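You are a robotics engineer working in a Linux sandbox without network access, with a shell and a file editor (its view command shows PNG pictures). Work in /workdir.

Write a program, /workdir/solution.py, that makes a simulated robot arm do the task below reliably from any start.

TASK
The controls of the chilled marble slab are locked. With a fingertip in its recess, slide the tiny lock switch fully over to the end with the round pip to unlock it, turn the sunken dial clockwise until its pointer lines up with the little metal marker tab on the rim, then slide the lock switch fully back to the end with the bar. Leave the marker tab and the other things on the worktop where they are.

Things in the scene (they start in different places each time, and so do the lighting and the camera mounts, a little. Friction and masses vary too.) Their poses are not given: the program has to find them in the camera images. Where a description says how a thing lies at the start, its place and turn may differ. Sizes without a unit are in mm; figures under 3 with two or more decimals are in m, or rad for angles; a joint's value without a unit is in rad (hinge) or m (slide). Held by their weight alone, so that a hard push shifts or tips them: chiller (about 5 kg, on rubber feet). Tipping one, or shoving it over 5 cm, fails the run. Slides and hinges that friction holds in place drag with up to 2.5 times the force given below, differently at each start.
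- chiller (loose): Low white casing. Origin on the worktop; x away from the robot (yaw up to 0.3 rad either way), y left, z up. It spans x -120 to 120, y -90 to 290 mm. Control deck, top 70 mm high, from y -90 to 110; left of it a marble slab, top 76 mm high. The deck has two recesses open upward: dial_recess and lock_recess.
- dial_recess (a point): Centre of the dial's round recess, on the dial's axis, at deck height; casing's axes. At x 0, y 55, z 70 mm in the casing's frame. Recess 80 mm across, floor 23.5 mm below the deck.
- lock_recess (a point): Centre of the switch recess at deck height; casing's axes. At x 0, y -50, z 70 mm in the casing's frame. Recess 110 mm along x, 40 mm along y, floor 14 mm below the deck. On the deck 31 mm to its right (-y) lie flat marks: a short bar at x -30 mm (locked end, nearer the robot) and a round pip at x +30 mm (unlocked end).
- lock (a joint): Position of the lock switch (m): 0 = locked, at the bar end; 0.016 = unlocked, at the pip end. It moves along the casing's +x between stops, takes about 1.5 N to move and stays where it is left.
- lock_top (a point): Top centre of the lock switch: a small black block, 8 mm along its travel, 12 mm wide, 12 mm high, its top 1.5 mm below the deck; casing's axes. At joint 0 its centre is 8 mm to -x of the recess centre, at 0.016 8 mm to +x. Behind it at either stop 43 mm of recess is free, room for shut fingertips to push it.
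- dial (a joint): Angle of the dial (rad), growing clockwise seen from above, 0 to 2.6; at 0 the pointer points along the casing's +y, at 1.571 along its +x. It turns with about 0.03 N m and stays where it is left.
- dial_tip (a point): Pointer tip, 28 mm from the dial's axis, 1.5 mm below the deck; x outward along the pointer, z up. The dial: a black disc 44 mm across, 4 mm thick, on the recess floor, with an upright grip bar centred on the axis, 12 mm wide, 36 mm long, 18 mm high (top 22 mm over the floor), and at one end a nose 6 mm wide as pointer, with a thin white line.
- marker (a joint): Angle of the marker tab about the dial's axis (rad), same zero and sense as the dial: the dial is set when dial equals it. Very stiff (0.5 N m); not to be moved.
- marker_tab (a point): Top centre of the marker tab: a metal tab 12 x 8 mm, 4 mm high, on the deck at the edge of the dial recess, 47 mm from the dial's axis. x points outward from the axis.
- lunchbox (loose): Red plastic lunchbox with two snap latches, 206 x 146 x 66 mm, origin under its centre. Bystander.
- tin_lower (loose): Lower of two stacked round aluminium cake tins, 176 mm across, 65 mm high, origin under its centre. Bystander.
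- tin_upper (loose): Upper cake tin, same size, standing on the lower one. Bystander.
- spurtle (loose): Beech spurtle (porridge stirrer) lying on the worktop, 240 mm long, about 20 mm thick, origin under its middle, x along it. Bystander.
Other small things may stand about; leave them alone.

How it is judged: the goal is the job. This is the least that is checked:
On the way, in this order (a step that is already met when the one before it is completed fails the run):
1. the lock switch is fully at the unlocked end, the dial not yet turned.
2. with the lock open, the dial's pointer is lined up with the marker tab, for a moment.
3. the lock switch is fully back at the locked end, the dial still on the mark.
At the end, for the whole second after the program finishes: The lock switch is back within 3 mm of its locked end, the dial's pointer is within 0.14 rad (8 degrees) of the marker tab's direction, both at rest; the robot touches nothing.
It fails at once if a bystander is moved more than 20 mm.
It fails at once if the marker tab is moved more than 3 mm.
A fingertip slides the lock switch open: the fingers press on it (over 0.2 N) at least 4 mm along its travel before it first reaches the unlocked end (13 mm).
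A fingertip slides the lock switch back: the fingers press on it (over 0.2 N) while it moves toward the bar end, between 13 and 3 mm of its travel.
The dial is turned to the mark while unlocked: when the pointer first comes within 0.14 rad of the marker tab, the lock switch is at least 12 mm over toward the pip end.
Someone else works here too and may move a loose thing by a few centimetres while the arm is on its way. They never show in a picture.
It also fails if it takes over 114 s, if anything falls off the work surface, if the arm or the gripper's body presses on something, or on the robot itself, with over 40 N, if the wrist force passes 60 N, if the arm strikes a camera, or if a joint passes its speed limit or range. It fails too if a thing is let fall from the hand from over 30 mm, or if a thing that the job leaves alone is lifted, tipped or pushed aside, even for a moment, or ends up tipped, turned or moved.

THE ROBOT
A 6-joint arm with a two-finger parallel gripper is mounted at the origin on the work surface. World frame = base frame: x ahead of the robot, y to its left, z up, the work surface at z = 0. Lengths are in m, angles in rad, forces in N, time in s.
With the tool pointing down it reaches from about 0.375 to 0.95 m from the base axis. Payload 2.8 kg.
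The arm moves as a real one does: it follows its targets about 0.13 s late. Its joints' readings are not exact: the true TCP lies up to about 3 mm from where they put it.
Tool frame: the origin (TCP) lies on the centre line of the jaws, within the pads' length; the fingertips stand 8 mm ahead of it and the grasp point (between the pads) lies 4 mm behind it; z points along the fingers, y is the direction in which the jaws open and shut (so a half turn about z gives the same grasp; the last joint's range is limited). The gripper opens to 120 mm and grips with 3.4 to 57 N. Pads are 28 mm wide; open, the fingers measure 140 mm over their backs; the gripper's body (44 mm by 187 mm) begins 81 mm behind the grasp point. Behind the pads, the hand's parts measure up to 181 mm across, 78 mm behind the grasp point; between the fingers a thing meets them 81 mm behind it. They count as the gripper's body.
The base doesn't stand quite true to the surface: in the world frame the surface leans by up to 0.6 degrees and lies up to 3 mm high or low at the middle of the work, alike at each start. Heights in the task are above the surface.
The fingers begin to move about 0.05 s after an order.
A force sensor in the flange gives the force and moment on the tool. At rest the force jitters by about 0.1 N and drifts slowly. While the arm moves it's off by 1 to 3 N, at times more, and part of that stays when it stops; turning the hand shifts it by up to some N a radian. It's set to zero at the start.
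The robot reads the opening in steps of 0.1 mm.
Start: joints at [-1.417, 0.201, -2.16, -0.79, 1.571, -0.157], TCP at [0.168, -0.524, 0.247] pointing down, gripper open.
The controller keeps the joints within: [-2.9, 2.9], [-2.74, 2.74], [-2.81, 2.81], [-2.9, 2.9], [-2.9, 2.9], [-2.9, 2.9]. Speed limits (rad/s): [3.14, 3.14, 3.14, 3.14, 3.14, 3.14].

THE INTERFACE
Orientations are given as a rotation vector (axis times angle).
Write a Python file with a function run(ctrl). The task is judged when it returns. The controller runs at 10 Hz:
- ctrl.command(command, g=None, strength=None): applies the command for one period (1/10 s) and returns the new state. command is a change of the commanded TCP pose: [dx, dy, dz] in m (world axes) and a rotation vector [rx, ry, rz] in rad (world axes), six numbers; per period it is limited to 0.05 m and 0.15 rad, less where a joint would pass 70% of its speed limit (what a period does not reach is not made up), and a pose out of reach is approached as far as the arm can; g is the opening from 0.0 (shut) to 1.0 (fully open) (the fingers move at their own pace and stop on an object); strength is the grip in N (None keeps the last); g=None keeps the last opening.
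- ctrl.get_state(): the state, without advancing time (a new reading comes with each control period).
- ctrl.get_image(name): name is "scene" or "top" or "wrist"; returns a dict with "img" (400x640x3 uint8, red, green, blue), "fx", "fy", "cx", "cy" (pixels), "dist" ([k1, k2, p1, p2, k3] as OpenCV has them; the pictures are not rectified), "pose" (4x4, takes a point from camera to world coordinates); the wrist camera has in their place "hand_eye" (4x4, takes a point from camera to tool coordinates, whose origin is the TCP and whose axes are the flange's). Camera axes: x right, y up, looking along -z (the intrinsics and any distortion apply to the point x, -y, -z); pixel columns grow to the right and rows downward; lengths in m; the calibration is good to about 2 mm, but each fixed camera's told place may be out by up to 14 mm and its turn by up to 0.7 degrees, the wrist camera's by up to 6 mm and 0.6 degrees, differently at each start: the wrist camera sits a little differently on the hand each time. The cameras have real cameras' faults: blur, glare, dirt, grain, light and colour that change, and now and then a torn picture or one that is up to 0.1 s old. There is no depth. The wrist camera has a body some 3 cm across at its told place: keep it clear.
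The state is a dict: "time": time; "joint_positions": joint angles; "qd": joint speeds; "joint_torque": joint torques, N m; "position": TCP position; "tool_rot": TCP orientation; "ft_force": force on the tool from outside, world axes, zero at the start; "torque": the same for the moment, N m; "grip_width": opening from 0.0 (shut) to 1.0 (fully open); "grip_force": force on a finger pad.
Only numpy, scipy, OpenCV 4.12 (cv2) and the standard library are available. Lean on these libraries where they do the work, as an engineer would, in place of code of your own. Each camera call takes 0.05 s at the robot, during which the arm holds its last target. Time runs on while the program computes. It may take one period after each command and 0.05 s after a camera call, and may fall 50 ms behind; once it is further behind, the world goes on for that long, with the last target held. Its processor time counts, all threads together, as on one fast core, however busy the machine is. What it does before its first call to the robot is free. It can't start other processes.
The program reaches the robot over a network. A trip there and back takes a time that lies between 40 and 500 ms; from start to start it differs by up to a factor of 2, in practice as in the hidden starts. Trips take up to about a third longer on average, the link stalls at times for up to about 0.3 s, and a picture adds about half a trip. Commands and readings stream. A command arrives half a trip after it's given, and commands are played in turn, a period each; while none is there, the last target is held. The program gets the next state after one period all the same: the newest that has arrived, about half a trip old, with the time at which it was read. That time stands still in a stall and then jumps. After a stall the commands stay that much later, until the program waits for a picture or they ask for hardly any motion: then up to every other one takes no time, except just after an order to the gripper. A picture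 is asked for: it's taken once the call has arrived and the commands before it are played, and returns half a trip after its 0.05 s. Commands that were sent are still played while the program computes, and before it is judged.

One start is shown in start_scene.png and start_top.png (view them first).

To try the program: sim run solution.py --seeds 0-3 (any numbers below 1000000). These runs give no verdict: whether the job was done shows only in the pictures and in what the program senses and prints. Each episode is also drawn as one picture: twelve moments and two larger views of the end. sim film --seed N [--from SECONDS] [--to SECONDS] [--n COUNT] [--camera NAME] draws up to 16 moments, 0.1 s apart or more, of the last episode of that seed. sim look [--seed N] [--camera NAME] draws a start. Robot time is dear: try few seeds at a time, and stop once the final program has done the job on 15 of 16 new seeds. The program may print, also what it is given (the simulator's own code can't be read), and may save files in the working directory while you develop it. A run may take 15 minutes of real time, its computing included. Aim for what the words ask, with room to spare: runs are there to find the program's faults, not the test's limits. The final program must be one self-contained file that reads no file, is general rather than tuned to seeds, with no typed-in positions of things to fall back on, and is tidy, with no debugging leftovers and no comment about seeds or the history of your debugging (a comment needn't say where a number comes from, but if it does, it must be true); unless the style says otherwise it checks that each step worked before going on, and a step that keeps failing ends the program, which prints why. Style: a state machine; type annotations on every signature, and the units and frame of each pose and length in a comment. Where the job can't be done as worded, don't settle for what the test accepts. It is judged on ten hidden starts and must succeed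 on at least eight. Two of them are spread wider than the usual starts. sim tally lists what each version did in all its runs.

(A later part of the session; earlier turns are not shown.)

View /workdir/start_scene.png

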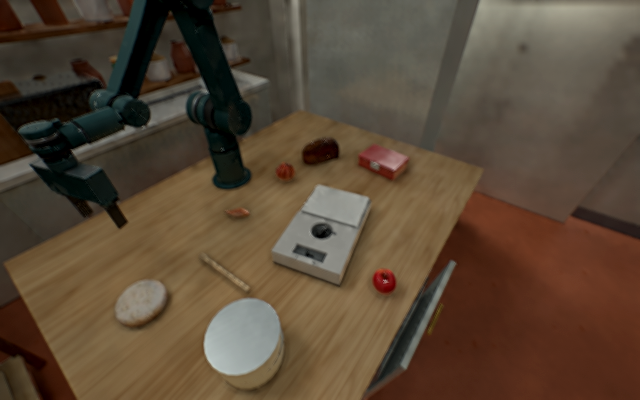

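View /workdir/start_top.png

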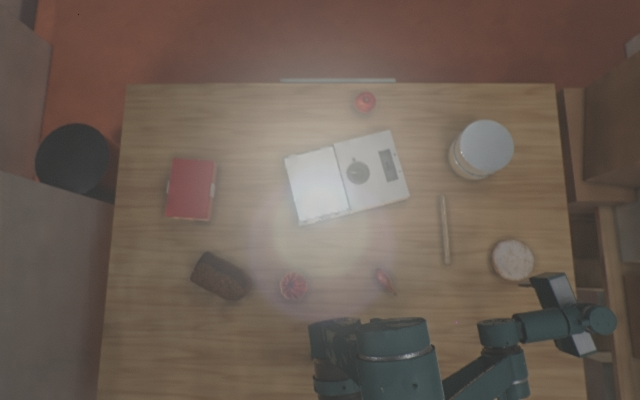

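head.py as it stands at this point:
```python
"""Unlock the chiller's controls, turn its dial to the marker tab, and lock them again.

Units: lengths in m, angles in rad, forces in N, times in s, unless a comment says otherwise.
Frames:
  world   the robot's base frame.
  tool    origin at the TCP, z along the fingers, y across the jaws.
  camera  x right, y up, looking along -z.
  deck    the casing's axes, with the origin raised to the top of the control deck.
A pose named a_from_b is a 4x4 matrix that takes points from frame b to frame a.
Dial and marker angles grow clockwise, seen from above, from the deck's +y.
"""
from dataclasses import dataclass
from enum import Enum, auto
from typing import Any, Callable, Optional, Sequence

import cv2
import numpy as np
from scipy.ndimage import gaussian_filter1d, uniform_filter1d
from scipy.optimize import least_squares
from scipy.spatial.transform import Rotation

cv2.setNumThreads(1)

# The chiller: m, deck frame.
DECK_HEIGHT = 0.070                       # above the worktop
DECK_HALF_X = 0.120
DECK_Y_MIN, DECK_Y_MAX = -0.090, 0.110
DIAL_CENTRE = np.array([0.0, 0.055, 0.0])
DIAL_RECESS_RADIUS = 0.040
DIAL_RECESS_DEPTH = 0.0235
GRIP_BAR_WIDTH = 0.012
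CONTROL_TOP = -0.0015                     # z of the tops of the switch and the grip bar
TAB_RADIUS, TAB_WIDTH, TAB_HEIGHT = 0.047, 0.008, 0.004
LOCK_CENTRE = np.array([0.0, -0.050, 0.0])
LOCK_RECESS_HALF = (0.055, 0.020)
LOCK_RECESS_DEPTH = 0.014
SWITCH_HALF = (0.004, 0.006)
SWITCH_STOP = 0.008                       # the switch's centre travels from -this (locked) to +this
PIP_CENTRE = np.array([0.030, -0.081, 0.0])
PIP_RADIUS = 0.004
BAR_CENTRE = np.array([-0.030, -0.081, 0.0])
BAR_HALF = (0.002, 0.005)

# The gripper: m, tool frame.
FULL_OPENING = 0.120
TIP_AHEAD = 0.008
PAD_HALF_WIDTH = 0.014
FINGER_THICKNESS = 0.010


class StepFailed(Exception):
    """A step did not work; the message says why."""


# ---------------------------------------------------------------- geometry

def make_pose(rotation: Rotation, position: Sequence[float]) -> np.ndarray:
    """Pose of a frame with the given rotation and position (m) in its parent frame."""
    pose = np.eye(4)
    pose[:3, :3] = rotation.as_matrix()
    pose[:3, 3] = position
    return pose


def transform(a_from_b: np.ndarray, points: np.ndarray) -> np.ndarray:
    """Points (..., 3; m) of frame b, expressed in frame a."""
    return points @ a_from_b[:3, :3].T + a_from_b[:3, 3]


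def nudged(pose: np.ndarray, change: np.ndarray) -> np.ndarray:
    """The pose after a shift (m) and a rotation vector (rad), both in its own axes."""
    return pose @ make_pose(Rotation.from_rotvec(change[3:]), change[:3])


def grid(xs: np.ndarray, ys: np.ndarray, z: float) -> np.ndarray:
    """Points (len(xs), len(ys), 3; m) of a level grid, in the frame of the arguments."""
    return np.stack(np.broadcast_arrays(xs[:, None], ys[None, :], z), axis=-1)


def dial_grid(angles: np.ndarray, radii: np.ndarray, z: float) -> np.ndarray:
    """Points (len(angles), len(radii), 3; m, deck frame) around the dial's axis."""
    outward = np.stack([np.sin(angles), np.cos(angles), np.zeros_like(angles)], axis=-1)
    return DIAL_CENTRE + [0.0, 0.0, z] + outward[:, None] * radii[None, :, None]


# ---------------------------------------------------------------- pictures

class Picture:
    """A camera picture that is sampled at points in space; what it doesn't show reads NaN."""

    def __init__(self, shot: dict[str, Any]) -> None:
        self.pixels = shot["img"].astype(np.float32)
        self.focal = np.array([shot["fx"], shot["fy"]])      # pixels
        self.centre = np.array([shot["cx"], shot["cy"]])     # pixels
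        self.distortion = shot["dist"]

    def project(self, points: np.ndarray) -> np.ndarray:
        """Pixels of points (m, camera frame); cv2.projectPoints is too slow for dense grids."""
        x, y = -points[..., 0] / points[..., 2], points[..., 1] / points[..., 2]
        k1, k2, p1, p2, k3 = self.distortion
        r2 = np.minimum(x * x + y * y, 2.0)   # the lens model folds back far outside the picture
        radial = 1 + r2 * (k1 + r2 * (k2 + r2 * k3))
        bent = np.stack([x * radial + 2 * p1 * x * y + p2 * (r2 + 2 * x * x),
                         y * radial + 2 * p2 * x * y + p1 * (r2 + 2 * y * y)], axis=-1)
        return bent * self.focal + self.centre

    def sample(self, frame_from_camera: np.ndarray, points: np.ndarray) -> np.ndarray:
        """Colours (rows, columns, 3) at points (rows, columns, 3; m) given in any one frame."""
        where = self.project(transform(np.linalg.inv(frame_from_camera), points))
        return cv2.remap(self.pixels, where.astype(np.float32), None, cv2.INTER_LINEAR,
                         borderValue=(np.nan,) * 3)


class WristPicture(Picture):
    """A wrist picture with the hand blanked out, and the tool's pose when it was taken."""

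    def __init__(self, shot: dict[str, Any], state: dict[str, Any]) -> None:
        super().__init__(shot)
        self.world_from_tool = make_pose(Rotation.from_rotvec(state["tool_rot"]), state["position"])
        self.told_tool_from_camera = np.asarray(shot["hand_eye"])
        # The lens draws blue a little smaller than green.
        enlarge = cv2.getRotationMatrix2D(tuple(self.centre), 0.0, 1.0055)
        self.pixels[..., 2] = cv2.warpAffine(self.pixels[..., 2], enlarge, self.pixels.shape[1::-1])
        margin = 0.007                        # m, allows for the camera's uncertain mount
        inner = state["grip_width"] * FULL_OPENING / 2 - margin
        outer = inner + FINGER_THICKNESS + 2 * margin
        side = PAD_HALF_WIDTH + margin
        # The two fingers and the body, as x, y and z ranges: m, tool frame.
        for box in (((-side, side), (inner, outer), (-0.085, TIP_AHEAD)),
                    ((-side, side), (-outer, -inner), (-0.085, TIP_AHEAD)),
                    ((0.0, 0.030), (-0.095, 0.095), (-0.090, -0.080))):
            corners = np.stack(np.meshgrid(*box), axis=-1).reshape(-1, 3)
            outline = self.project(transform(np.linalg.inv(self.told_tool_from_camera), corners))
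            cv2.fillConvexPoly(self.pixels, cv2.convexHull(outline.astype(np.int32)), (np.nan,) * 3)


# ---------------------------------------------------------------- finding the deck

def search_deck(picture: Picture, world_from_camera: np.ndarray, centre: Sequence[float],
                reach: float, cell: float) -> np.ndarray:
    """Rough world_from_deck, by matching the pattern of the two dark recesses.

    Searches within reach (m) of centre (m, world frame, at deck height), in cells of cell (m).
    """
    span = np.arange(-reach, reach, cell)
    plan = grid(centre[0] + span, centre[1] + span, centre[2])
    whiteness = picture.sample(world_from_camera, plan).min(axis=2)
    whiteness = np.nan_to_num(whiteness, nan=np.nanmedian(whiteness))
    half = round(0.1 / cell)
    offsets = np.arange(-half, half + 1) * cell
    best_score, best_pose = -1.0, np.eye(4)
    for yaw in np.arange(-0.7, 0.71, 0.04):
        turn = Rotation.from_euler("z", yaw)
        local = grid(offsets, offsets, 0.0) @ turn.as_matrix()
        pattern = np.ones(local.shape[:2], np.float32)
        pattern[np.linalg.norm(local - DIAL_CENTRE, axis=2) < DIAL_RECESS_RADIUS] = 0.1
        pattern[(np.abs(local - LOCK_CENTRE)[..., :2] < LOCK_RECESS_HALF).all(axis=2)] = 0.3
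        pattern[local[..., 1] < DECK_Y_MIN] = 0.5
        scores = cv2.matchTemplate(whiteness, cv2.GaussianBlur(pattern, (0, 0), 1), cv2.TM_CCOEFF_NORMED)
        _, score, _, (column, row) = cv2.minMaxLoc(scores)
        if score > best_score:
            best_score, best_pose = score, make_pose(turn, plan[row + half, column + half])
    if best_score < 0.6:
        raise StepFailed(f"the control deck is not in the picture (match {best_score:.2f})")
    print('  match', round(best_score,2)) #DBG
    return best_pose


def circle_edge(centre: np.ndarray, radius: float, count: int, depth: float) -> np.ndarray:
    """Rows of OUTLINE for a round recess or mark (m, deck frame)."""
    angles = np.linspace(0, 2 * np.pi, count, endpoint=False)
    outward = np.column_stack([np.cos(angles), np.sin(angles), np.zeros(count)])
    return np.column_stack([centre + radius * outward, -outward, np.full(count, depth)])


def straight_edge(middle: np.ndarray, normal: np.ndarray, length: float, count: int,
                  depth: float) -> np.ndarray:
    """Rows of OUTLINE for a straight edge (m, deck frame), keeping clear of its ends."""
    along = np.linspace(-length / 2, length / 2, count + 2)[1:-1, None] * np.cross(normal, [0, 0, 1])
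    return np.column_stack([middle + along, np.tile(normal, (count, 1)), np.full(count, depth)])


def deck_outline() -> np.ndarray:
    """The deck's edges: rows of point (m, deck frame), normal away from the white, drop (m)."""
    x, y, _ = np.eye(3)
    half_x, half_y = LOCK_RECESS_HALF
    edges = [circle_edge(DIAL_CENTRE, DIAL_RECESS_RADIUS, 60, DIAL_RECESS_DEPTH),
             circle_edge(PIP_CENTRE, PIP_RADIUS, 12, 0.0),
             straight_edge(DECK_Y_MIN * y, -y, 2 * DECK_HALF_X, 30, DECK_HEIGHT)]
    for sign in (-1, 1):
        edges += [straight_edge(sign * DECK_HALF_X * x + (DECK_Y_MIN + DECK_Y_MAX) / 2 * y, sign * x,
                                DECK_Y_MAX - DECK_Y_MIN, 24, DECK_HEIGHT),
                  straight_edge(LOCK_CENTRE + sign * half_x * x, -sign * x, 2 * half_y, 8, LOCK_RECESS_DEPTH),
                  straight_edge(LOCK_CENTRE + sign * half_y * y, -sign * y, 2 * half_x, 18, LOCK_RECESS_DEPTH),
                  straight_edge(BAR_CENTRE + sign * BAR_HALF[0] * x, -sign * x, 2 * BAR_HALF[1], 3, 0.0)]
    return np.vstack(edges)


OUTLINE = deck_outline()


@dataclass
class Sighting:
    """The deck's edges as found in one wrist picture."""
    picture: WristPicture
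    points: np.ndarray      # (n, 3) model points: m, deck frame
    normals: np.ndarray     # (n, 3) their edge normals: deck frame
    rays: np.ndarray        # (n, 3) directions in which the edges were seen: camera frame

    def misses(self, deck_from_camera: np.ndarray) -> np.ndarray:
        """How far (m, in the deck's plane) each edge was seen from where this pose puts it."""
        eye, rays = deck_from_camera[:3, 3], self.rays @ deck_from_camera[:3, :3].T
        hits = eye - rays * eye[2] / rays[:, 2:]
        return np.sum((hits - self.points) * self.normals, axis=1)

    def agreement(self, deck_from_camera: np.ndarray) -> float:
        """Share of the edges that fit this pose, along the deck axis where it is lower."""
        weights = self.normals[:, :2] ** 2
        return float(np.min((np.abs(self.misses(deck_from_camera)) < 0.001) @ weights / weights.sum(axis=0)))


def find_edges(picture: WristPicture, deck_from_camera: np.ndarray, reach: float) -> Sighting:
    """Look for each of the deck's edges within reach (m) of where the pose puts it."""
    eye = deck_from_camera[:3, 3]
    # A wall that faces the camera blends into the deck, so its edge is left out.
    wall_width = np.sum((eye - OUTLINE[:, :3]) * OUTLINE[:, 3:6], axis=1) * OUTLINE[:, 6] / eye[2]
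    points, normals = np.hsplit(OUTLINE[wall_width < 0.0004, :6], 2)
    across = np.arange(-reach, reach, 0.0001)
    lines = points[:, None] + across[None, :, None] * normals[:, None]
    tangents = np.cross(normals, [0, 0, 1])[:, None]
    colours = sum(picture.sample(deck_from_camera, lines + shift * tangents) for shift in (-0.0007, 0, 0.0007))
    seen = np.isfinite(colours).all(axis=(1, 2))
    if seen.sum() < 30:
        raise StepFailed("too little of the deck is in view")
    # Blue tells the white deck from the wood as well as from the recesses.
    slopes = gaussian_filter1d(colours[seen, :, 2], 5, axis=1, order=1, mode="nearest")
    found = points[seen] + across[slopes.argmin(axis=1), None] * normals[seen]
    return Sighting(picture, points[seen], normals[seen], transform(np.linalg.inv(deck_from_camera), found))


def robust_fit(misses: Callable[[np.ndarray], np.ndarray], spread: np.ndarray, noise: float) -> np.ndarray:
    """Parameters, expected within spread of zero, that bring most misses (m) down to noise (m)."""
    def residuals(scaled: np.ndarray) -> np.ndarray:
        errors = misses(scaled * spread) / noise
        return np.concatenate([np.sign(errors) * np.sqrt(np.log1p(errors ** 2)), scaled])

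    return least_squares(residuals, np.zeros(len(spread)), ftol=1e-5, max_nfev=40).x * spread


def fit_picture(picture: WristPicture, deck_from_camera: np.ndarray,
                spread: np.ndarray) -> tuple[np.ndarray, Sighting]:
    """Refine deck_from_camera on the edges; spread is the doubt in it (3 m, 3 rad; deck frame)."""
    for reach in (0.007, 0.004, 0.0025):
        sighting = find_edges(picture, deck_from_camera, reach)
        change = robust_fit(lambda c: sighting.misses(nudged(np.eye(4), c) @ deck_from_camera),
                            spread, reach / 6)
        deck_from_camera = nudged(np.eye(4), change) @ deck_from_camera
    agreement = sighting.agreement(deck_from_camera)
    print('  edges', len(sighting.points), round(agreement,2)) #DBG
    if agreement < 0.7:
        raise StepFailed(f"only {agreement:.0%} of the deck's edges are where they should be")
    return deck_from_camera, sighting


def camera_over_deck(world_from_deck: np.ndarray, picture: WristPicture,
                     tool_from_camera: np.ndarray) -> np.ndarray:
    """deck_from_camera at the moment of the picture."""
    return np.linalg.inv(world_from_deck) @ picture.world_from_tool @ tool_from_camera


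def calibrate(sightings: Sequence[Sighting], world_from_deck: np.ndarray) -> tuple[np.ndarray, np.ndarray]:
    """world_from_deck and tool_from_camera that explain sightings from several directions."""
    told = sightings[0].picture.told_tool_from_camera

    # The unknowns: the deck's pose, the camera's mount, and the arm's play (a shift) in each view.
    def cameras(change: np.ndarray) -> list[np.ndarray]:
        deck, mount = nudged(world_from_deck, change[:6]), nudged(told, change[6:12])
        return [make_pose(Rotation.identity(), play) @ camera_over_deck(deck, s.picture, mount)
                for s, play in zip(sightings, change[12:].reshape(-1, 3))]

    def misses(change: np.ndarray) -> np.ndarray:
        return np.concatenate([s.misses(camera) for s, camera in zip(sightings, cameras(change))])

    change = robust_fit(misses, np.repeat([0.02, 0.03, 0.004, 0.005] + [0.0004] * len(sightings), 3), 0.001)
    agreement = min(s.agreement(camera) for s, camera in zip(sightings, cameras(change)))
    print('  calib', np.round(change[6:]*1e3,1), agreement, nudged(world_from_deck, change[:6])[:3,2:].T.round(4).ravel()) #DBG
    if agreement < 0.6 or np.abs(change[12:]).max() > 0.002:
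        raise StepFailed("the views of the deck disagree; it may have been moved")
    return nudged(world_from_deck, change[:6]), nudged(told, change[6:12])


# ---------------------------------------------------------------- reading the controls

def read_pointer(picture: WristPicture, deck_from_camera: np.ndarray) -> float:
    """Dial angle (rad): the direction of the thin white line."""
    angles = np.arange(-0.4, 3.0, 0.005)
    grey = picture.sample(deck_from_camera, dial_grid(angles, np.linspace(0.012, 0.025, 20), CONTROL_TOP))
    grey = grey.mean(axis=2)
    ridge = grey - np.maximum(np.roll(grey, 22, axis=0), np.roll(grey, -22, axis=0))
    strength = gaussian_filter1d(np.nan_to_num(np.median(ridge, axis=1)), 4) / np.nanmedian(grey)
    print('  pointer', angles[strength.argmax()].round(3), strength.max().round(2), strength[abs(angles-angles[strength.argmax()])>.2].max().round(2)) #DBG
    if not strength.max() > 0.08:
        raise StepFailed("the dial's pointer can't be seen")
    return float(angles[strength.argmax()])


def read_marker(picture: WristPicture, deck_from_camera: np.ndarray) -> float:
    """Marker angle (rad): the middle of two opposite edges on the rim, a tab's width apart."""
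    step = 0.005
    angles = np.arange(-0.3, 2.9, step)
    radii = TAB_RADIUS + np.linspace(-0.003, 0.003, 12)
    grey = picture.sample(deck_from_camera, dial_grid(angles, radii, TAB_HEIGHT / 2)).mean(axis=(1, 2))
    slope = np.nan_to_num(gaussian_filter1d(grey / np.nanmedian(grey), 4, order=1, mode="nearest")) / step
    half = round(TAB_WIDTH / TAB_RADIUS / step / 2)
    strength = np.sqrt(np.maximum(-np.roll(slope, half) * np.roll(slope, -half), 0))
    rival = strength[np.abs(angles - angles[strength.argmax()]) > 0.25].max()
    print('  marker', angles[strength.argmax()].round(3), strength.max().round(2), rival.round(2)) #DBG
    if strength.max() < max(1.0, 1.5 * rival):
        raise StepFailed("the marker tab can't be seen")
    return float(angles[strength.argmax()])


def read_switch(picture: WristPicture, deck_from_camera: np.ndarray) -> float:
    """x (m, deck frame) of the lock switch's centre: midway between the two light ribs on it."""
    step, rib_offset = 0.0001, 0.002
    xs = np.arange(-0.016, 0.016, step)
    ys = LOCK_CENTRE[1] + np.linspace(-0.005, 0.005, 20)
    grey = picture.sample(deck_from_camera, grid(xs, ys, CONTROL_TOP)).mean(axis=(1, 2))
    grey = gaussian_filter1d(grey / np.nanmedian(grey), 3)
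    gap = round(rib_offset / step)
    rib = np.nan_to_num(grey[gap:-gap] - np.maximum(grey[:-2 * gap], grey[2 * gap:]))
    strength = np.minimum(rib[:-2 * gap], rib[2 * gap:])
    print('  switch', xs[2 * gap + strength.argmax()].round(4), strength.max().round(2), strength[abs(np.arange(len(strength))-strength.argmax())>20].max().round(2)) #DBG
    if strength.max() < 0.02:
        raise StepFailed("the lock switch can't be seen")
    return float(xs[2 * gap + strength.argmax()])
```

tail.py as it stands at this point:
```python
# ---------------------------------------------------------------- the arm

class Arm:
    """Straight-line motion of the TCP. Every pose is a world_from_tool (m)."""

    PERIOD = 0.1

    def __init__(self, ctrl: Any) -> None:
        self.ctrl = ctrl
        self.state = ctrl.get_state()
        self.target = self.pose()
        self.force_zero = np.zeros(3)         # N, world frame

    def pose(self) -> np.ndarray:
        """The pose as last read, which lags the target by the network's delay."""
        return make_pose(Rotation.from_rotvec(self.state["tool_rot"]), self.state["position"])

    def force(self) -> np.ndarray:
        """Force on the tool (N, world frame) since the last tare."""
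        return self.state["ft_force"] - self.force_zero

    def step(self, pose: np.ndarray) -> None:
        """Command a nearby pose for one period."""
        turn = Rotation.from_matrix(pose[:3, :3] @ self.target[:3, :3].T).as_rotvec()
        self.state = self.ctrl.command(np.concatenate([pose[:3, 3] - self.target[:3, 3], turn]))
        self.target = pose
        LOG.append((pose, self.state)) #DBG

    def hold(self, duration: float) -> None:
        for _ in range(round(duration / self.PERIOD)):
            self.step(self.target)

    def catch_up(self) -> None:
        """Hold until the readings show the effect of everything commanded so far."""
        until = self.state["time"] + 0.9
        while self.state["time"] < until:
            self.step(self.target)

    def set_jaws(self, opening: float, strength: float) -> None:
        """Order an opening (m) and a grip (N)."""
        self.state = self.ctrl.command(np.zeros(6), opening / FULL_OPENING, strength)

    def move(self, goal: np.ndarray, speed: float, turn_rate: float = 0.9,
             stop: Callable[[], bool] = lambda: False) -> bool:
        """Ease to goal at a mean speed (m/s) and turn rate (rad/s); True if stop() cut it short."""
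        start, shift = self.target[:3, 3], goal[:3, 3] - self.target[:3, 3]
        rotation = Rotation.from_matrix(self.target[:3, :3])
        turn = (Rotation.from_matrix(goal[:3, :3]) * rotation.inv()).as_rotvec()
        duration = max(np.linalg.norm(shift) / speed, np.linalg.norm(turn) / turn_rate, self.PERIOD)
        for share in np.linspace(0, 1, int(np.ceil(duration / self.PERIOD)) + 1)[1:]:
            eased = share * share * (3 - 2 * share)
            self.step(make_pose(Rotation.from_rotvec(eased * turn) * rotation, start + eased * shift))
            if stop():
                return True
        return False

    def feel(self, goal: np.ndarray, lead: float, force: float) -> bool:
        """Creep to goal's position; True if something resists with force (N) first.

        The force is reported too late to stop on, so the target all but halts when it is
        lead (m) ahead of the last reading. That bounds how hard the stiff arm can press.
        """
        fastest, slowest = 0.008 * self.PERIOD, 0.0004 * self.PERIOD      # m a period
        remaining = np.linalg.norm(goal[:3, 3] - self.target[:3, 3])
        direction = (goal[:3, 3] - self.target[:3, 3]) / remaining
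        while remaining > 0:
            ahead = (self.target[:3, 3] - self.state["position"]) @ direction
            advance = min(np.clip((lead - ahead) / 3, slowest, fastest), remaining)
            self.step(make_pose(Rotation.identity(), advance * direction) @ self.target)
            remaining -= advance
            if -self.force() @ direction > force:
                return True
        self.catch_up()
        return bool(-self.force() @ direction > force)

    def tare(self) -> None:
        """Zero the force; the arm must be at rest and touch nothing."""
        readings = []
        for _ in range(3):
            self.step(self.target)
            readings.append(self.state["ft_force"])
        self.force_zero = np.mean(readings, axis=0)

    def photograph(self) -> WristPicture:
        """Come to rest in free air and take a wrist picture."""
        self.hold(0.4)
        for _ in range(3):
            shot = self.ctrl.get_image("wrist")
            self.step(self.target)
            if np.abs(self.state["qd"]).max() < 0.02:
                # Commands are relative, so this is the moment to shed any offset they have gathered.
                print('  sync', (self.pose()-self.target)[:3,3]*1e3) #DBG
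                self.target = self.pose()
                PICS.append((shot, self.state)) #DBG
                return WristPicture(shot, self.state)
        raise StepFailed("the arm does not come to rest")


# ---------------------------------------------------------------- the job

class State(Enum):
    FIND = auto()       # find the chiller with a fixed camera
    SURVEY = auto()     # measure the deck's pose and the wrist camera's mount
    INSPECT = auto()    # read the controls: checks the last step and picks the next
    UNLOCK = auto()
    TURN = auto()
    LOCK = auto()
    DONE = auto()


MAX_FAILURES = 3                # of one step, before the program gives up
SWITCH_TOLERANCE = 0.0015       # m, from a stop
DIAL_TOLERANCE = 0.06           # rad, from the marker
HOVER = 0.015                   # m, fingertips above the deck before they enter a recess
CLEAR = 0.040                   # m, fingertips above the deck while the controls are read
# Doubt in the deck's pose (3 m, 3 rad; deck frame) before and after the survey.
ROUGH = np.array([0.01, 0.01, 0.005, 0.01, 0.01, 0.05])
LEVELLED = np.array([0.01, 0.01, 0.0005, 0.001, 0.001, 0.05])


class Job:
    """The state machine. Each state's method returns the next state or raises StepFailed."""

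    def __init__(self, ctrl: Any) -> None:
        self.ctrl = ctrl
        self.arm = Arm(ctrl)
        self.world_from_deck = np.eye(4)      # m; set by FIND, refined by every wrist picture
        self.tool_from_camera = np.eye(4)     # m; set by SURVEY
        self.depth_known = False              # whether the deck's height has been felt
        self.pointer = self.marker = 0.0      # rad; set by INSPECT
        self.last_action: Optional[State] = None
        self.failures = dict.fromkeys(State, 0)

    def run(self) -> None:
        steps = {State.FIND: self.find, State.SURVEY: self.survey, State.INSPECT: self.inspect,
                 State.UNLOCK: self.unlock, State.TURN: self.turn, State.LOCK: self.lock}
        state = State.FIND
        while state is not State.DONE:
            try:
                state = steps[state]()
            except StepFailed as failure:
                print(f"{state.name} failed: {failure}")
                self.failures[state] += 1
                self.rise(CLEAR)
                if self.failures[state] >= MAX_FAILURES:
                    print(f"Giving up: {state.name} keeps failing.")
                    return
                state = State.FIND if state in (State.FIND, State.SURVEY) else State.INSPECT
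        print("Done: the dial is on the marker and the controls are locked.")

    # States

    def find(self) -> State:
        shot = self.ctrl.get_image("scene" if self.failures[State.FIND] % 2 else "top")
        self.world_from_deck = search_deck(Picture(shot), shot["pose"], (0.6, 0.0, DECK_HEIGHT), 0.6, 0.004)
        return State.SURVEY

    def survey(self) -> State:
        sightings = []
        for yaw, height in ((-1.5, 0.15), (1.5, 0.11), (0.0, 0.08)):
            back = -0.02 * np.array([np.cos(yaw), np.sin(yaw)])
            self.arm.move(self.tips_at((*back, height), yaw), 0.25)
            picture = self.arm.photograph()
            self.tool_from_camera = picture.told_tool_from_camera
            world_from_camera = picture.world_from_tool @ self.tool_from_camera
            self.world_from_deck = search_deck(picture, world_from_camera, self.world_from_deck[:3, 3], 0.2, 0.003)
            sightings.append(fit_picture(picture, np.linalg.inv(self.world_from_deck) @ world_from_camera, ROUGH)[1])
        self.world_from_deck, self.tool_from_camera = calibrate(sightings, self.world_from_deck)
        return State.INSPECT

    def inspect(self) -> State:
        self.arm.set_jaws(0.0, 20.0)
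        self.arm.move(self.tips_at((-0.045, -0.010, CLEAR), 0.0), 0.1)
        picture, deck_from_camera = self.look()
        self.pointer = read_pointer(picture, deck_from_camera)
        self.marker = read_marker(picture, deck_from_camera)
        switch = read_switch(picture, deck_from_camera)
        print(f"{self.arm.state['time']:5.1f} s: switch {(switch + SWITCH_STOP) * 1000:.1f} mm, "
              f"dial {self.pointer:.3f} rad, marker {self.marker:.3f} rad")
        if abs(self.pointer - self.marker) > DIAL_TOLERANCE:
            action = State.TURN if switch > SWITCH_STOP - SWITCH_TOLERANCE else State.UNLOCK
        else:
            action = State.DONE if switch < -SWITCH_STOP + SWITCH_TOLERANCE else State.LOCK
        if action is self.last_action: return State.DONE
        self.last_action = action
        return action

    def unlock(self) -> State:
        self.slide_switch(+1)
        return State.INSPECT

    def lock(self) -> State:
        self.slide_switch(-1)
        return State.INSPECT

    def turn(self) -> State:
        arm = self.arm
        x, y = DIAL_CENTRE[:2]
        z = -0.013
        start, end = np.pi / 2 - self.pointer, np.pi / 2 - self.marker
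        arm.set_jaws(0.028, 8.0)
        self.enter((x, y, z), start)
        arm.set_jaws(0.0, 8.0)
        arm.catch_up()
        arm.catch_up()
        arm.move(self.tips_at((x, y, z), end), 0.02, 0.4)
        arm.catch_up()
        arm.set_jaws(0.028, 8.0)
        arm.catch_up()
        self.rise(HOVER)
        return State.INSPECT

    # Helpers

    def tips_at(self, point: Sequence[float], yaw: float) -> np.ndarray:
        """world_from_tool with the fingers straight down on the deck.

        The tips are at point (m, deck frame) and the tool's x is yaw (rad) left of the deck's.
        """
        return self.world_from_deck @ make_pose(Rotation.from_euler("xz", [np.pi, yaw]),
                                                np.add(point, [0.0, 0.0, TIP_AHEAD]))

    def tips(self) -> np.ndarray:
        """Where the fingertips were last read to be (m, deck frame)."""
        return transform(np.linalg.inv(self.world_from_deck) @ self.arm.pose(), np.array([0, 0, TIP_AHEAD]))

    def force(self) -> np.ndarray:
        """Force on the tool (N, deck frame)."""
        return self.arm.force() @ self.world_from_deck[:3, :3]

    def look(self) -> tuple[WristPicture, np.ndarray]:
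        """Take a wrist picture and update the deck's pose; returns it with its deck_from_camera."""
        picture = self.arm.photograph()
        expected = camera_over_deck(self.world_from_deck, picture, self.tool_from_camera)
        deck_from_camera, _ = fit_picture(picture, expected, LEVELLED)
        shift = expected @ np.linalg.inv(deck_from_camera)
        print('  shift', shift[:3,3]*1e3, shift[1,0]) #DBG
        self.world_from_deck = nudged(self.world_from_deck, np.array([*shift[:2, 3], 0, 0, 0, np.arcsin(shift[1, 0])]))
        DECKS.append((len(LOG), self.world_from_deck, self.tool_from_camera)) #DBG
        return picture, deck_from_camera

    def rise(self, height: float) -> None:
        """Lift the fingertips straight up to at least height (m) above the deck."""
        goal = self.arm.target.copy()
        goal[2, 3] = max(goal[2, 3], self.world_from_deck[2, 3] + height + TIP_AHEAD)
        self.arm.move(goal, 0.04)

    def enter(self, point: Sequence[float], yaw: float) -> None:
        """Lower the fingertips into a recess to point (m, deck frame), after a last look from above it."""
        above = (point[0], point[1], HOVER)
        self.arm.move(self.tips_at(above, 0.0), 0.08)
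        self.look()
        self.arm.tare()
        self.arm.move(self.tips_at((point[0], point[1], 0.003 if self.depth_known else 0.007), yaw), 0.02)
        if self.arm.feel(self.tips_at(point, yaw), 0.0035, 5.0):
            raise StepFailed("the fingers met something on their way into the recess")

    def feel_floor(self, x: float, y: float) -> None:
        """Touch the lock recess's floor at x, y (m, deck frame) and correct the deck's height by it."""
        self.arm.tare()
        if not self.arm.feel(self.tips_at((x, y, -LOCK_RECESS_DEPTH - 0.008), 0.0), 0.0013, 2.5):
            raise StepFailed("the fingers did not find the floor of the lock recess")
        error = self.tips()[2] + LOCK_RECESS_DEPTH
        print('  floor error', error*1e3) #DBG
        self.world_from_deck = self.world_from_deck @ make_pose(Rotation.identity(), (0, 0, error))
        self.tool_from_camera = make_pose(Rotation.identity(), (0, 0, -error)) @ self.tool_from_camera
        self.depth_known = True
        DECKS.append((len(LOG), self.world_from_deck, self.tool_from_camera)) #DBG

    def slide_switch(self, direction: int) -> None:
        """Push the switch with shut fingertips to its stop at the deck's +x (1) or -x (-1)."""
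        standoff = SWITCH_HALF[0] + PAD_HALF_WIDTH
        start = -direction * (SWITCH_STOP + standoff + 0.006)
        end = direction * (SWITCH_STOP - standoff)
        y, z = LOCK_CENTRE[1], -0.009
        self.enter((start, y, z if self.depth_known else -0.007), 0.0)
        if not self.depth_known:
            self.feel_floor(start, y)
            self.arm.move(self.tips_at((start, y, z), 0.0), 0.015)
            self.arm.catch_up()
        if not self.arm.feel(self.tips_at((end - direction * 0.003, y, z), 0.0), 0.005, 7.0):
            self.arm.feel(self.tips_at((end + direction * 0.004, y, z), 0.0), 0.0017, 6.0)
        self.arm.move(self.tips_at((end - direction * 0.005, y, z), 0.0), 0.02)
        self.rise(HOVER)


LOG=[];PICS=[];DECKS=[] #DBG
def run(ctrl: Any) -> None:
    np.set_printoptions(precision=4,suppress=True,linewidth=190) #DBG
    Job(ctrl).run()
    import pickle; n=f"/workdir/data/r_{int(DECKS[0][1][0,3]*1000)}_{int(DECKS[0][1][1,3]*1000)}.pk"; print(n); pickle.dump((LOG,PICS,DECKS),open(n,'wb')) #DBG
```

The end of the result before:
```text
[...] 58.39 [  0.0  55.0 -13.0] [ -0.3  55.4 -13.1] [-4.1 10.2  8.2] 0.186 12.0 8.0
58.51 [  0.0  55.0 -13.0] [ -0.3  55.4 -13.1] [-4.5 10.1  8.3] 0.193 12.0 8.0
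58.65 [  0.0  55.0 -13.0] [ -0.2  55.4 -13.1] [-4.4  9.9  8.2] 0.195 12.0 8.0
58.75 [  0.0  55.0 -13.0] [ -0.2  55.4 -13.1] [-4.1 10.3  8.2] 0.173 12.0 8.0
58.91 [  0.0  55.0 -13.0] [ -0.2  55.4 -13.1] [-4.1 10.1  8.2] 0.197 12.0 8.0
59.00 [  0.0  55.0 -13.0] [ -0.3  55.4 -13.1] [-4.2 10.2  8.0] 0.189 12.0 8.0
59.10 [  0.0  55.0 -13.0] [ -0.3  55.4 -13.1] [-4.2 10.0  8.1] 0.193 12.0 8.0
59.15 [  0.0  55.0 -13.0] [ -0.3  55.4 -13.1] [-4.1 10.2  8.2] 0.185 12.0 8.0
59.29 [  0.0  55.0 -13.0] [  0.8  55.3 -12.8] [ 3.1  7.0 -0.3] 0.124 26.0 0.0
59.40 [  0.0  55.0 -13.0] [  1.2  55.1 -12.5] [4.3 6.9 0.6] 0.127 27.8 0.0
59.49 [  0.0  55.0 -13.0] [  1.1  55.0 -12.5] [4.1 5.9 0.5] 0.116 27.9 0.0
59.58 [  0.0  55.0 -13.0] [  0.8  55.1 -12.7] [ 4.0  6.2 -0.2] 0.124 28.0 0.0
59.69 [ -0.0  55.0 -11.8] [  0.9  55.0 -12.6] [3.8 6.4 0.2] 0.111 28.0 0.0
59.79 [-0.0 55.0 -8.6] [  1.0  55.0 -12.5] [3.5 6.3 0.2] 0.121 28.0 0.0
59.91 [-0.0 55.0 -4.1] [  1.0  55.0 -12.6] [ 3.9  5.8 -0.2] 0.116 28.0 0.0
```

```bash
cd /workdir; python3 - <<'E'
h=open('head.py').read()
h=h.replace(", uniform_filter1d","").replace('''    """A step did not work; the message says why."""
''','''    """A step did not work; the message says why."""


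class GaveUp(Exception):
    """A step keeps failing; the message says which, and why."""
''')
open('head.py','w').write(h)
s=open('tail.py').read()
s=s.replace('"""Straight-line motion of the TCP. Every pose','"""Motion of the TCP. Every pose')
a=s.index('        """Ease to goal'); b=s.index('    def feel(')
s=s[:a]+'''        """Ease to goal at a mean speed (m/s) and turn rate (rad/s); True if stop() cut it short.

        The path bends around the base, so that a long move stays within the arm's reach.
        """
        start, end = self.target[:3, 3], goal[:3, 3]
        swing = complex(*end[:2]) / complex(*start[:2])
        rotation = Rotation.from_matrix(self.target[:3, :3])
        turn = (Rotation.from_matrix(goal[:3, :3]) * rotation.inv()).as_rotvec()
        duration = max(np.linalg.norm(end - start) / speed, np.linalg.norm(turn) / turn_rate, self.PERIOD)
        for share in np.linspace(0, 1, int(np.ceil(duration / self.PERIOD)) + 1)[1:]:
            eased = share * share * (3 - 2 * share)
            xy, z = complex(*start[:2]) * swing ** eased, start[2] + eased * (end[2] - start[2])
            self.step(make_pose(Rotation.from_rotvec(eased * turn) * rotation, (xy.real, xy.imag, z)))
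            if stop():
                return True
        return False

'''+s[b:]
s=s.replace('''    def hold(self, duration: float) -> None:
''','''    def hold(self, duration: float) -> None:
        """Keep the target for duration (s)."""
''').replace("    PERIOD = 0.1\n","    PERIOD = 0.1    # s\n")
s=s[:s.index('class State')]+'''class State(Enum):
    FIND = auto()       # find the chiller with a fixed camera
    SURVEY = auto()     # measure the deck's pose and the wrist camera's mount
    INSPECT = auto()    # read the controls: checks the last action and picks the next
    UNLOCK = auto()     # slide the switch to the pip
    TURN = auto()       # turn the dial to the marker
    LOCK = auto()       # slide the switch to the bar
    RELOCATE = auto()   # after a failure, find the deck again: it may have been moved
    DONE = auto()


MAX_FAILURES = 3                # of one step, before the program gives up
SWITCH_TOLERANCE = 0.0015       # m, from a stop
DIAL_TOLERANCE = 0.06           # rad, from the marker
DIAL_OPENING = 0.028            # m, jaws straddling the grip bar
DIAL_GRIP, SHUT_GRIP = 8.0, 20.0    # N
# Heights of the fingertips: m, deck frame.
READING_Z = 0.040
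HOVER_Z = 0.015
PUSH_Z = -0.009
GRIP_Z = -0.012
# Doubt in the deck's pose (3 m, 3 rad; deck frame) before and after the survey.
ROUGH = np.array([0.01, 0.01, 0.005, 0.01, 0.01, 0.05])
LEVELLED = np.array([0.01, 0.01, 0.0005, 0.001, 0.001, 0.05])


class Job:
    """The state machine. Each state's method returns the next state or raises StepFailed."""

    def __init__(self, ctrl: Any) -> None:
        self.ctrl = ctrl
        self.arm = Arm(ctrl)
        self.world_from_deck = np.eye(4)      # m; set by FIND, refined by every wrist picture
        self.tool_from_camera = np.eye(4)     # m; set by SURVEY
        self.height_felt = False              # whether the deck's height is confirmed by touch
        self.pointer = self.marker = 0.0      # rad; set by INSPECT
        self.unchecked: Optional[State] = None    # the action whose result INSPECT has yet to see
        self.failures = dict.fromkeys(State, 0)

    def run(self) -> None:
        # For each state, its method and the state to go to if that fails.
        table = {State.FIND: (self.find, State.FIND),
                 State.SURVEY: (self.survey, State.SURVEY),
                 State.INSPECT: (self.inspect, State.RELOCATE),
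                 State.UNLOCK: (self.unlock, State.RELOCATE),
                 State.TURN: (self.turn, State.RELOCATE),
                 State.LOCK: (self.lock, State.RELOCATE),
                 State.RELOCATE: (self.relocate, State.RELOCATE)}
        state = State.FIND
        while state is not State.DONE:
            step, recovery = table[state]
            try:
                state = step()
            except StepFailed as failure:
                self.rise()
                self.count_failure(state, str(failure))
                state = recovery

    def count_failure(self, state: State, reason: str) -> None:
        print(f"{state.name} failed: {reason}")
        self.failures[state] += 1
        if self.failures[state] >= MAX_FAILURES:
            raise GaveUp(f"{state.name} failed {MAX_FAILURES} times: {reason}")

    # The states

    def find(self) -> State:
        shot = self.ctrl.get_image("scene" if self.failures[State.FIND] % 2 else "top")
        workspace_centre, reach = (0.6, 0.0, DECK_HEIGHT), 0.6      # m, world frame
        self.world_from_deck = search_deck(Picture(shot), shot["pose"], workspace_centre, reach, 0.004)
        print('  top', self.world_from_deck[:3,3]) #DBG
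        return State.SURVEY

    def survey(self) -> State:
        sightings = []
        for yaw, z in ((-1.5, 0.15), (1.5, 0.11), (0.0, 0.08)):     # rad and m, deck frame
            self.arm.move(self.tips_at((-0.02 * np.cos(yaw), -0.02 * np.sin(yaw), z), yaw), speed=0.25)
            sightings.append(self.sight(None, search=True)[1])
        self.world_from_deck, self.tool_from_camera = calibrate(sightings, self.world_from_deck)
        return State.INSPECT

    def inspect(self) -> State:
        aside = 0.015 * self.failures[State.INSPECT]    # m; a new viewpoint dodges glare and lens dirt
        self.arm.set_jaws(0.0, SHUT_GRIP)
        self.arm.move(self.tips_at((-0.045 - aside, -0.010 - aside, READING_Z)), speed=0.1)
        picture, deck_from_camera = self.look()
        self.pointer = read_pointer(picture, deck_from_camera)
        self.marker = read_marker(picture, deck_from_camera)
        travel = read_switch(picture, deck_from_camera) + SWITCH_STOP      # m from the locked end
        print(f"{self.arm.state['time']:5.1f} s: switch {travel * 1000:.1f} mm, "
              f"dial {self.pointer:.3f} rad, marker {self.marker:.3f} rad")
        if abs(self.pointer - self.marker) > DIAL_TOLERANCE:
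            action = State.TURN if travel > 2 * SWITCH_STOP - SWITCH_TOLERANCE else State.UNLOCK
        else:
            action = State.DONE if travel < SWITCH_TOLERANCE else State.LOCK
        if action is self.unchecked:
            self.count_failure(action, "the control did not end up where it should")
        self.unchecked = None
        return action

    def unlock(self) -> State:
        self.slide_switch(+1)
        self.unchecked = State.UNLOCK
        return State.INSPECT

    def turn(self) -> State:
        self.arm.set_jaws(DIAL_OPENING, DIAL_GRIP)
        self.enter_recess((*DIAL_CENTRE[:2], GRIP_Z), np.pi / 2 - self.pointer)
        try:
            self.grip_and_turn()
        finally:
            self.arm.set_jaws(DIAL_OPENING, DIAL_GRIP)
            self.arm.hold(0.5)
        self.rise()
        self.unchecked = State.TURN
        return State.INSPECT

    def lock(self) -> State:
        self.slide_switch(-1)
        self.unchecked = State.LOCK
        return State.INSPECT

    def relocate(self) -> State:
        self.arm.set_jaws(FULL_OPENING, SHUT_GRIP)
        self.arm.move(self.tips_at((-0.02, 0.0, 0.10 + 0.03 * self.failures[State.RELOCATE])), speed=0.12)
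        self.look(search=True)
        return State.INSPECT

    # Sensing

    def sight(self, tool_from_camera: Optional[np.ndarray], search: bool) -> tuple[np.ndarray, Sighting]:
        """deck_from_camera and the edges of a new wrist picture; a bad picture is taken again once.

        With tool_from_camera None, the told mount is used. With search, the deck is first
        looked for all over the picture.
        """
        def attempt() -> tuple[np.ndarray, Sighting]:
            picture = self.arm.photograph()
            mount, doubt = ((picture.told_tool_from_camera, ROUGH) if tool_from_camera is None
                            else (tool_from_camera, LEVELLED))
            deck = self.world_from_deck
            if search:
                found = search_deck(picture, picture.world_from_tool @ mount, deck[:3, 3], 0.2, 0.003)
                deck = slid(deck, found)
            deck_from_camera, sighting = fit_picture(picture, camera_over_deck(deck, picture, mount), doubt)
            old = self.world_from_deck #DBG
            self.world_from_deck = slid(deck, picture.world_from_tool @ mount @ np.linalg.inv(deck_from_camera))
            print('  shift', (self.world_from_deck-old)[:3,3]*1e3) #DBG
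            return deck_from_camera, sighting

        try:
            return attempt()
        except StepFailed:
            return attempt()

    def look(self, search: bool = False) -> tuple[WristPicture, np.ndarray]:
        """Update the deck's pose with the calibrated camera; returns the picture and deck_from_camera."""
        deck_from_camera, sighting = self.sight(self.tool_from_camera, search)
        DECKS.append((len(LOG), self.world_from_deck, self.tool_from_camera)) #DBG
        return sighting.picture, deck_from_camera

    def feel_floor(self, x: float, y: float) -> None:
        """Touch the lock recess's floor at x, y (m, deck frame) and correct the deck's height by it.

        The survey can't tell that height from the camera's height on the hand, so both change.
        """
        self.arm.tare()
        if not self.arm.feel(self.tips_at((x, y, -LOCK_RECESS_DEPTH - 0.008)), lead=0.0013, force=2.5):
            raise StepFailed("the fingers did not find the floor of the lock recess")
        deck_from_tool = np.linalg.inv(self.world_from_deck) @ self.arm.pose()
        error = deck_from_tool[2, 3] - TIP_AHEAD + LOCK_RECESS_DEPTH
        print('  floor error', error*1e3) #DBG
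        self.world_from_deck = self.world_from_deck @ shift_by((0.0, 0.0, error))
        self.tool_from_camera = shift_by((0.0, 0.0, -error)) @ self.tool_from_camera
        self.height_felt = True
        DECKS.append((len(LOG), self.world_from_deck, self.tool_from_camera)) #DBG

    # Moving

    def tips_at(self, point: Sequence[float], yaw: float = 0.0) -> np.ndarray:
        """world_from_tool with the fingers pointing straight at the deck.

        The tips are at point (m, deck frame) and the tool's x is yaw (rad) left of the deck's.
        """
        return self.world_from_deck @ make_pose(Rotation.from_euler("xz", [np.pi, yaw]),
                                                np.add(point, [0.0, 0.0, TIP_AHEAD]))

    def rise(self) -> None:
        """Lift the fingertips straight up until they are clear of the deck."""
        lift = self.world_from_deck[2, 3] + HOVER_Z + TIP_AHEAD - self.arm.target[2, 3]     # m
        self.arm.move(shift_by((0.0, 0.0, max(lift, 0.0))) @ self.arm.target, speed=0.04)

    def enter_recess(self, point: Sequence[float], yaw: float = 0.0) -> None:
        """Lower the tips to point (m, deck frame) at yaw (rad), after a last look from just above."""
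        x, y, _ = point
        self.arm.move(self.tips_at((x, y, HOVER_Z)), speed=0.08)
        self.look()
        self.arm.move(self.tips_at((x, y, 0.004 if self.height_felt else 0.007), yaw), speed=0.02)
        self.arm.catch_up()
        self.arm.tare()
        if self.arm.feel(self.tips_at(point, yaw), lead=0.0035, force=5.0):
            raise StepFailed("the fingers met something on their way into the recess")

    def slide_switch(self, direction: int) -> None:
        """Push the switch with shut fingertips to its stop at the deck's +x (1) or -x (-1)."""
        # x of the tips (m, deck frame): clear behind the switch, and with the switch at its stop.
        standoff = SWITCH_HALF_LENGTH + PAD_HALF_WIDTH
        start = -direction * (SWITCH_STOP + standoff + 0.006)
        end = direction * (SWITCH_STOP - standoff)
        y = LOCK_CENTRE[1]

        def past_stop(distance: float) -> np.ndarray:
            return self.tips_at((end + direction * distance, y, PUSH_Z))

        if self.height_felt:
            self.enter_recess((start, y, PUSH_Z))
        else:
            self.enter_recess((start, y, -LOCK_RECESS_DEPTH + 0.006))
            self.feel_floor(start, y)
            self.arm.move(self.tips_at((start, y, PUSH_Z)), speed=0.015)
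            self.arm.catch_up()
        self.arm.tare()
        if not self.arm.feel(past_stop(-0.002), lead=0.005, force=7.0):
            self.arm.feel(past_stop(0.004), lead=0.0017, force=6.0)
        self.arm.move(past_stop(-0.006), speed=0.012)
        self.rise()

    def grip_and_turn(self) -> None:
        """With the jaws astride the grip bar, take hold of it and turn it to the marker."""
        self.arm.set_jaws(0.0, DIAL_GRIP)
        self.arm.hold(0.2)
        self.arm.catch_up()
        width = self.arm.state["grip_width"] * FULL_OPENING
        if abs(width - GRIP_BAR_WIDTH) > 0.003:
            raise StepFailed(f"the jaws closed to {width * 1000:.1f} mm, not on the dial's grip bar")
        # Giving way to the side load centres the hand on the bar.
        side_load = (self.arm.force() @ self.world_from_deck[:3, :3])[:2]       # N, deck frame
        centre = DIAL_CENTRE[:2] + np.clip(side_load * 0.0001, -0.002, 0.002)   # m, deck frame
        print('  side', side_load) #DBG
        if self.arm.move(self.tips_at((*centre, GRIP_Z), np.pi / 2 - self.marker), speed=0.01, turn_rate=0.4,
                         stop=lambda: np.linalg.norm(self.arm.force()) > 30.0):
            raise StepFailed("the dial pushes back too hard")
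        self.arm.hold(0.6)


LOG=[];PICS=[];DECKS=[] #DBG
def run(ctrl: Any) -> None:
    np.set_printoptions(precision=4,suppress=True,linewidth=190) #DBG
    try:
        Job(ctrl).run()
        print("Done: the dial is on the marker and the controls are locked.")
    except GaveUp as reason:
        print(f"Gave up. {reason}")
    import pickle; n=f"/workdir/data/r_{int(DECKS[0][1][0,3]*1000)}_{int(DECKS[0][1][1,3]*1000)}.pk" if DECKS else '/workdir/data/fail.pk'; print(n); pickle.dump((LOG,PICS,DECKS),open(n,'wb')) #DBG
'''
s=s.replace("make_pose(Rotation.identity(), advance * direction)","shift_by(advance * direction)")
open('tail.py','w').write(s)
h=open('head.py').read()
h=h.replace("make_pose(Rotation.identity(), play)","shift_by(play)").replace("SWITCH_HALF = (0.004, 0.006)","SWITCH_HALF_LENGTH = 0.004")
h=h.replace('''def transform(''','''def shift_by(offset: Sequence[float]) -> np.ndarray:
    """A pure translation (m)."""
    return make_pose(Rotation.identity(), offset)


def transform(''').replace('''def grid(''','''def slid(pose: np.ndarray, toward: np.ndarray) -> np.ndarray:
    """The pose, slid and turned within its own xy plane to where the pose toward stands."""
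    relative = np.linalg.inv(pose) @ toward
    return nudged(pose, np.array([*relative[:2, 3], 0, 0, 0, np.arctan2(relative[1, 0], relative[0, 0])]))


def grid(''',1)
open('head.py','w').write(h)
E
cat > build.sh <<'E'
cat head.py tail.py > dev.py; grep -v '#DBG' dev.py > solution.py
E
sh build.sh; sim run dev.py --seeds 3-8 > o.txt; grep -v -e sync -e 'edges .* 1.0' -e 'match 0.[89]' -e 'shift \[ *-*0\.[0-9]* *-*0\.' o.txt
```

```text
seed 3: ran (80.48 s)
  peaks (forces smoothed over 0.04 s; joint_speed as a share of its limit): {'wrist_N': 14.95, 'joint_speed': 0.43}
  printed:
      top [ 0.568 -0.224  0.07 ]
      shift [-2.7437  8.1878  0.    ]
      shift [-1.2759 -0.3834  0.    ]
      shift [0.9593 1.8159 0.    ]
      calib [ 1.1 -1.  -0.   3.7 -0.3 -0.7  0.4  0.1  0.  -0.   0.4 -0.2 -0.3 -0.4  0.2] 1.0 [ 0.0057  0.0034  1.      0.5647 -0.216   0.0691]
      shift [-0.5305 -1.031   0.0065]
      pointer 0.415 2.29 0.07
      marker 1.5 6.57 0.16
      switch -0.0077 0.72 -0.02
     13.5 s: switch 0.3 mm, dial 0.415 rad, marker 1.500 rad
      edges 71 0.98
      shift [ 1.2119 -0.3643 -0.0057]
      floor error -3.1288652778772694
      pointer 0.41 2.22 0.06
      marker 1.5 6.25 0.26
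      switch 0.0081 0.7 -0.01
     41.2 s: switch 16.1 mm, dial 0.410 rad, marker 1.500 rad
      side [ 2.4432 -0.0357]
      pointer 1.485 2.3 -0.01
      marker 1.5 6.15 0.19
      switch 0.0081 0.72 -0.01
     59.6 s: switch 16.1 mm, dial 1.485 rad, marker 1.500 rad
      edges 72 0.93
      shift [-1.1864 -0.8816  0.0097]
      pointer 1.49 2.34 -0.01
      marker 1.5 6.03 0.19
      switch -0.0079 0.61 -0.02
     78.7 s: switch 0.1 mm, dial 1.490 rad, marker 1.500 rad
    Done: the dial is on the marker and the controls are locked.
    /workdir/data/r_564_-216.pk
seed 4: ran (72.94 s)
  peaks (forces smoothed over 0.04 s; joint_speed as a share of its limit): {'wrist_N': 17.14, 'joint_speed': 0.43}
  printed:
      top [ 0.596 -0.02   0.07 ]
      shift [11.8218 -7.0855  0.    ]
      shift [-1.1585  1.884   0.    ]
      shift [2.0964 0.2459 0.    ]
      calib [ 1.3 -1.9 -0.2  3.4  0.7  0.4  0.2  0.  -0.1 -0.   0.2  0.  -0.2 -0.3  0. ] 1.0 [ 0.0123  0.0068  0.9999  0.6072 -0.0261  0.0632]
      pointer 0.38 2.23 0.06
      marker 1.63 6.08 0.27
      switch -0.007 0.47 -0.01
     13.6 s: switch 1.0 mm, dial 0.380 rad, marker 1.630 rad
      edges 53 0.95
      floor error 3.604558169205541
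      pointer 0.38 2.12 0.04
      marker 1.625 6.53 0.34
      switch 0.008 0.47 -0.02
     34.8 s: switch 16.0 mm, dial 0.380 rad, marker 1.625 rad
      side [ 0.2227 -0.3153]
      pointer 1.61 1.93 0.0
      marker 1.625 6.0 0.38
      switch 0.0079 0.47 -0.02
     53.0 s: switch 15.9 mm, dial 1.610 rad, marker 1.625 rad
      pointer 1.605 2.04 -0.0
      marker 1.625 6.35 0.38
      switch -0.0077 0.42 -0.02
     71.2 s: switch 0.3 mm, dial 1.605 rad, marker 1.625 rad
    Done: the dial is on the marker and the controls are locked.
    /workdir/data/r_607_-26.pk
seed 5: ran (81.4 s)
  peaks (forces smoothed over 0.04 s; joint_speed as a share of its limit): {'wrist_N': 17.01, 'joint_speed': 0.43}
  printed:
      top [ 0.632 -0.128  0.07 ]
      shift [ 1.0559 -8.1547  0.    ]
      shift [4.6411 8.1494 0.    ]
      shift [ 2.0444 -4.3079  0.    ]
      calib [ 0.3 -4.6 -0.9  1.   4.2  1.8  0.4  0.3 -0.  -0.2  0.4 -0.2 -0.2 -0.7  0.2] 0.9999999999999998 [ 0.0084  0.0102  0.9999  0.6352 -0.1316  0.0647]
      shift [ 0.0066 -1.5227  0.0154]
      pointer 0.38 7.81 0.01
      marker 1.475 5.75 0.18
      switch -0.0079 1.07 -0.04
     14.6 s: switch 0.1 mm, dial 0.380 rad, marker 1.475 rad
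      edges 67 0.93
      floor error 1.236499933268626
      pointer 0.38 7.75 0.01
      marker 1.475 5.47 0.18
      switch 0.008 1.02 0.01
     40.6 s: switch 16.0 mm, dial 0.380 rad, marker 1.475 rad
      side [ 2.4976 -0.2626]
      pointer 1.465 9.97 0.08
      marker 1.475 5.43 0.13
      switch 0.008 1.0 0.01
     59.6 s: switch 16.0 mm, dial 1.465 rad, marker 1.475 rad
      edges 74 0.98
      pointer 1.47 10.14 0.03
      marker 1.475 5.48 0.36
      switch -0.008 1.09 -0.05
     79.5 s: switch -0.0 mm, dial 1.470 rad, marker 1.475 rad
    Done: the dial is on the marker and the controls are locked.
    /workdir/data/r_635_-133.pk
seed 6: ran (78.9 s)
  peaks (forces smoothed over 0.04 s; joint_speed as a share of its limit): {'wrist_N': 19.41, 'joint_speed': 0.43}
  printed:
      top [ 0.64  -0.176  0.07 ]
      shift [-0.2426  3.7304  0.    ]
      shift [ 2.4072 -1.603   0.    ]
      shift [-1.3043  0.8981  0.    ]
      calib [-0.2 -0.5 -0.1  4.1  2.   0.5  0.4  0.1  0.1 -0.1  0.4 -0.3 -0.3 -0.5  0.2] 0.9999999999999999 [ 0.0124  0.0007  0.9999  0.6411 -0.1729  0.0702]
      pointer 0.495 1.11 0.03
      marker 1.57 6.46 0.23
      switch -0.0067 0.28 -0.0
     13.2 s: switch 1.3 mm, dial 0.495 rad, marker 1.570 rad
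      floor error -4.284916250815915
      pointer 0.495 1.07 0.01
      marker 1.57 6.39 0.29
      switch 0.008 0.3 -0.01
     40.5 s: switch 16.0 mm, dial 0.495 rad, marker 1.570 rad
      side [ 2.541 -0.728]
      pointer 1.55 1.23 0.02
      marker 1.57 6.74 0.21
      switch 0.0079 0.39 -0.01
     58.5 s: switch 15.9 mm, dial 1.550 rad, marker 1.570 rad
      edges 66 0.98
      pointer 1.545 1.24 0.01
      marker 1.57 6.46 0.24
      switch -0.0079 0.29 0.04
     77.1 s: switch 0.1 mm, dial 1.545 rad, marker 1.570 rad
    Done: the dial is on the marker and the controls are locked.
    /workdir/data/r_641_-173.pk
seed 7: ran (82.32 s)
  peaks (forces smoothed over 0.04 s; joint_speed as a share of its limit): {'wrist_N': 17.53, 'joint_speed': 0.43}
  printed:
      top [ 0.564 -0.056  0.07 ]
      shift [ 0.9036 -1.7513  0.    ]
      shift [-3.8138 -1.4367  0.    ]
      shift [1.9868 2.711  0.    ]
      calib [ 2.4 -0.1 -0.   3.7  1.8  0.7  0.2 -0.1  0.   0.1  0.2 -0.1 -0.2 -0.1  0. ] 0.9999999999999999 [ 0.0122  0.0055  0.9999  0.5632 -0.0586  0.0689]
      pointer 0.635 1.65 0.03
      marker 1.305 6.67 0.3
      switch -0.0075 0.39 -0.02
     14.8 s: switch 0.5 mm, dial 0.635 rad, marker 1.305 rad
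      edges 51 0.91
      floor error -2.160888853771225
      pointer 0.635 1.58 0.05
      marker 1.305 6.95 0.25
      switch 0.0081 0.47 -0.02
     42.7 s: switch 16.1 mm, dial 0.635 rad, marker 1.305 rad
      side [-3.2595  0.3773]
      pointer 1.285 1.48 0.0
      marker 1.305 7.09 0.31
      switch 0.008 0.46 -0.02
     60.5 s: switch 16.0 mm, dial 1.285 rad, marker 1.305 rad
      pointer 1.29 1.58 0.01
      marker 1.305 6.84 0.26
      switch -0.0078 0.39 0.01
     80.5 s: switch 0.2 mm, dial 1.290 rad, marker 1.305 rad
    Done: the dial is on the marker and the controls are locked.
    /workdir/data/r_563_-59.pk
seed 8: ran (76.95 s)
  peaks (forces smoothed over 0.04 s; joint_speed as a share of its limit): {'wrist_N': 14.34, 'joint_speed': 0.43}
  printed:
      top [0.504 0.036 0.07 ]
      shift [-0.8527 10.2207  0.    ]
      shift [-1.5635 -4.106   0.    ]
      shift [-0.7239  3.8703  0.    ]
      calib [ 2.5  1.   0.3  2.7  4.   0.9  0.3  0.1  0.  -0.   0.3 -0.1 -0.2 -0.4  0.1] 1.0 [ 0.0078 -0.0017  1.      0.5026  0.0443  0.0695]
      pointer 0.395 1.29 0.06
      marker 1.48 6.06 0.39
      switch -0.0066 0.42 0.0
     13.7 s: switch 1.4 mm, dial 0.395 rad, marker 1.480 rad
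      edges 51 0.94
      floor error -1.416449359707311
      pointer 0.4 1.35 0.08
      marker 1.48 6.37 0.26
      switch 0.0081 0.4 -0.02
     38.6 s: switch 16.1 mm, dial 0.400 rad, marker 1.480 rad
      side [1.3935 0.5641]
      pointer 1.485 1.24 0.01
      marker 1.48 6.04 0.37
      switch 0.0081 0.41 -0.01
     56.6 s: switch 16.1 mm, dial 1.485 rad, marker 1.480 rad
      pointer 1.48 1.25 0.01
      marker 1.48 6.32 0.36
      switch -0.0076 0.34 0.01
     75.3 s: switch 0.4 mm, dial 1.480 rad, marker 1.480 rad
    Done: the dial is on the marker and the controls are locked.
    /workdir/data/r_503_43.pk
seed 3 drawn, picture: /workdir/pics/film_29_3.png
seed 4 drawn, picture: /workdir/pics/film_29_4.png
seed 5 drawn, picture: /workdir/pics/film_29_5.png
seed 6 drawn, picture: /workdir/pics/film_29_6.png
seed 7 drawn, picture: /workdir/pics/film_29_7.png
seed 8 drawn, picture: /workdir/pics/film_29_8.png
6 run
```

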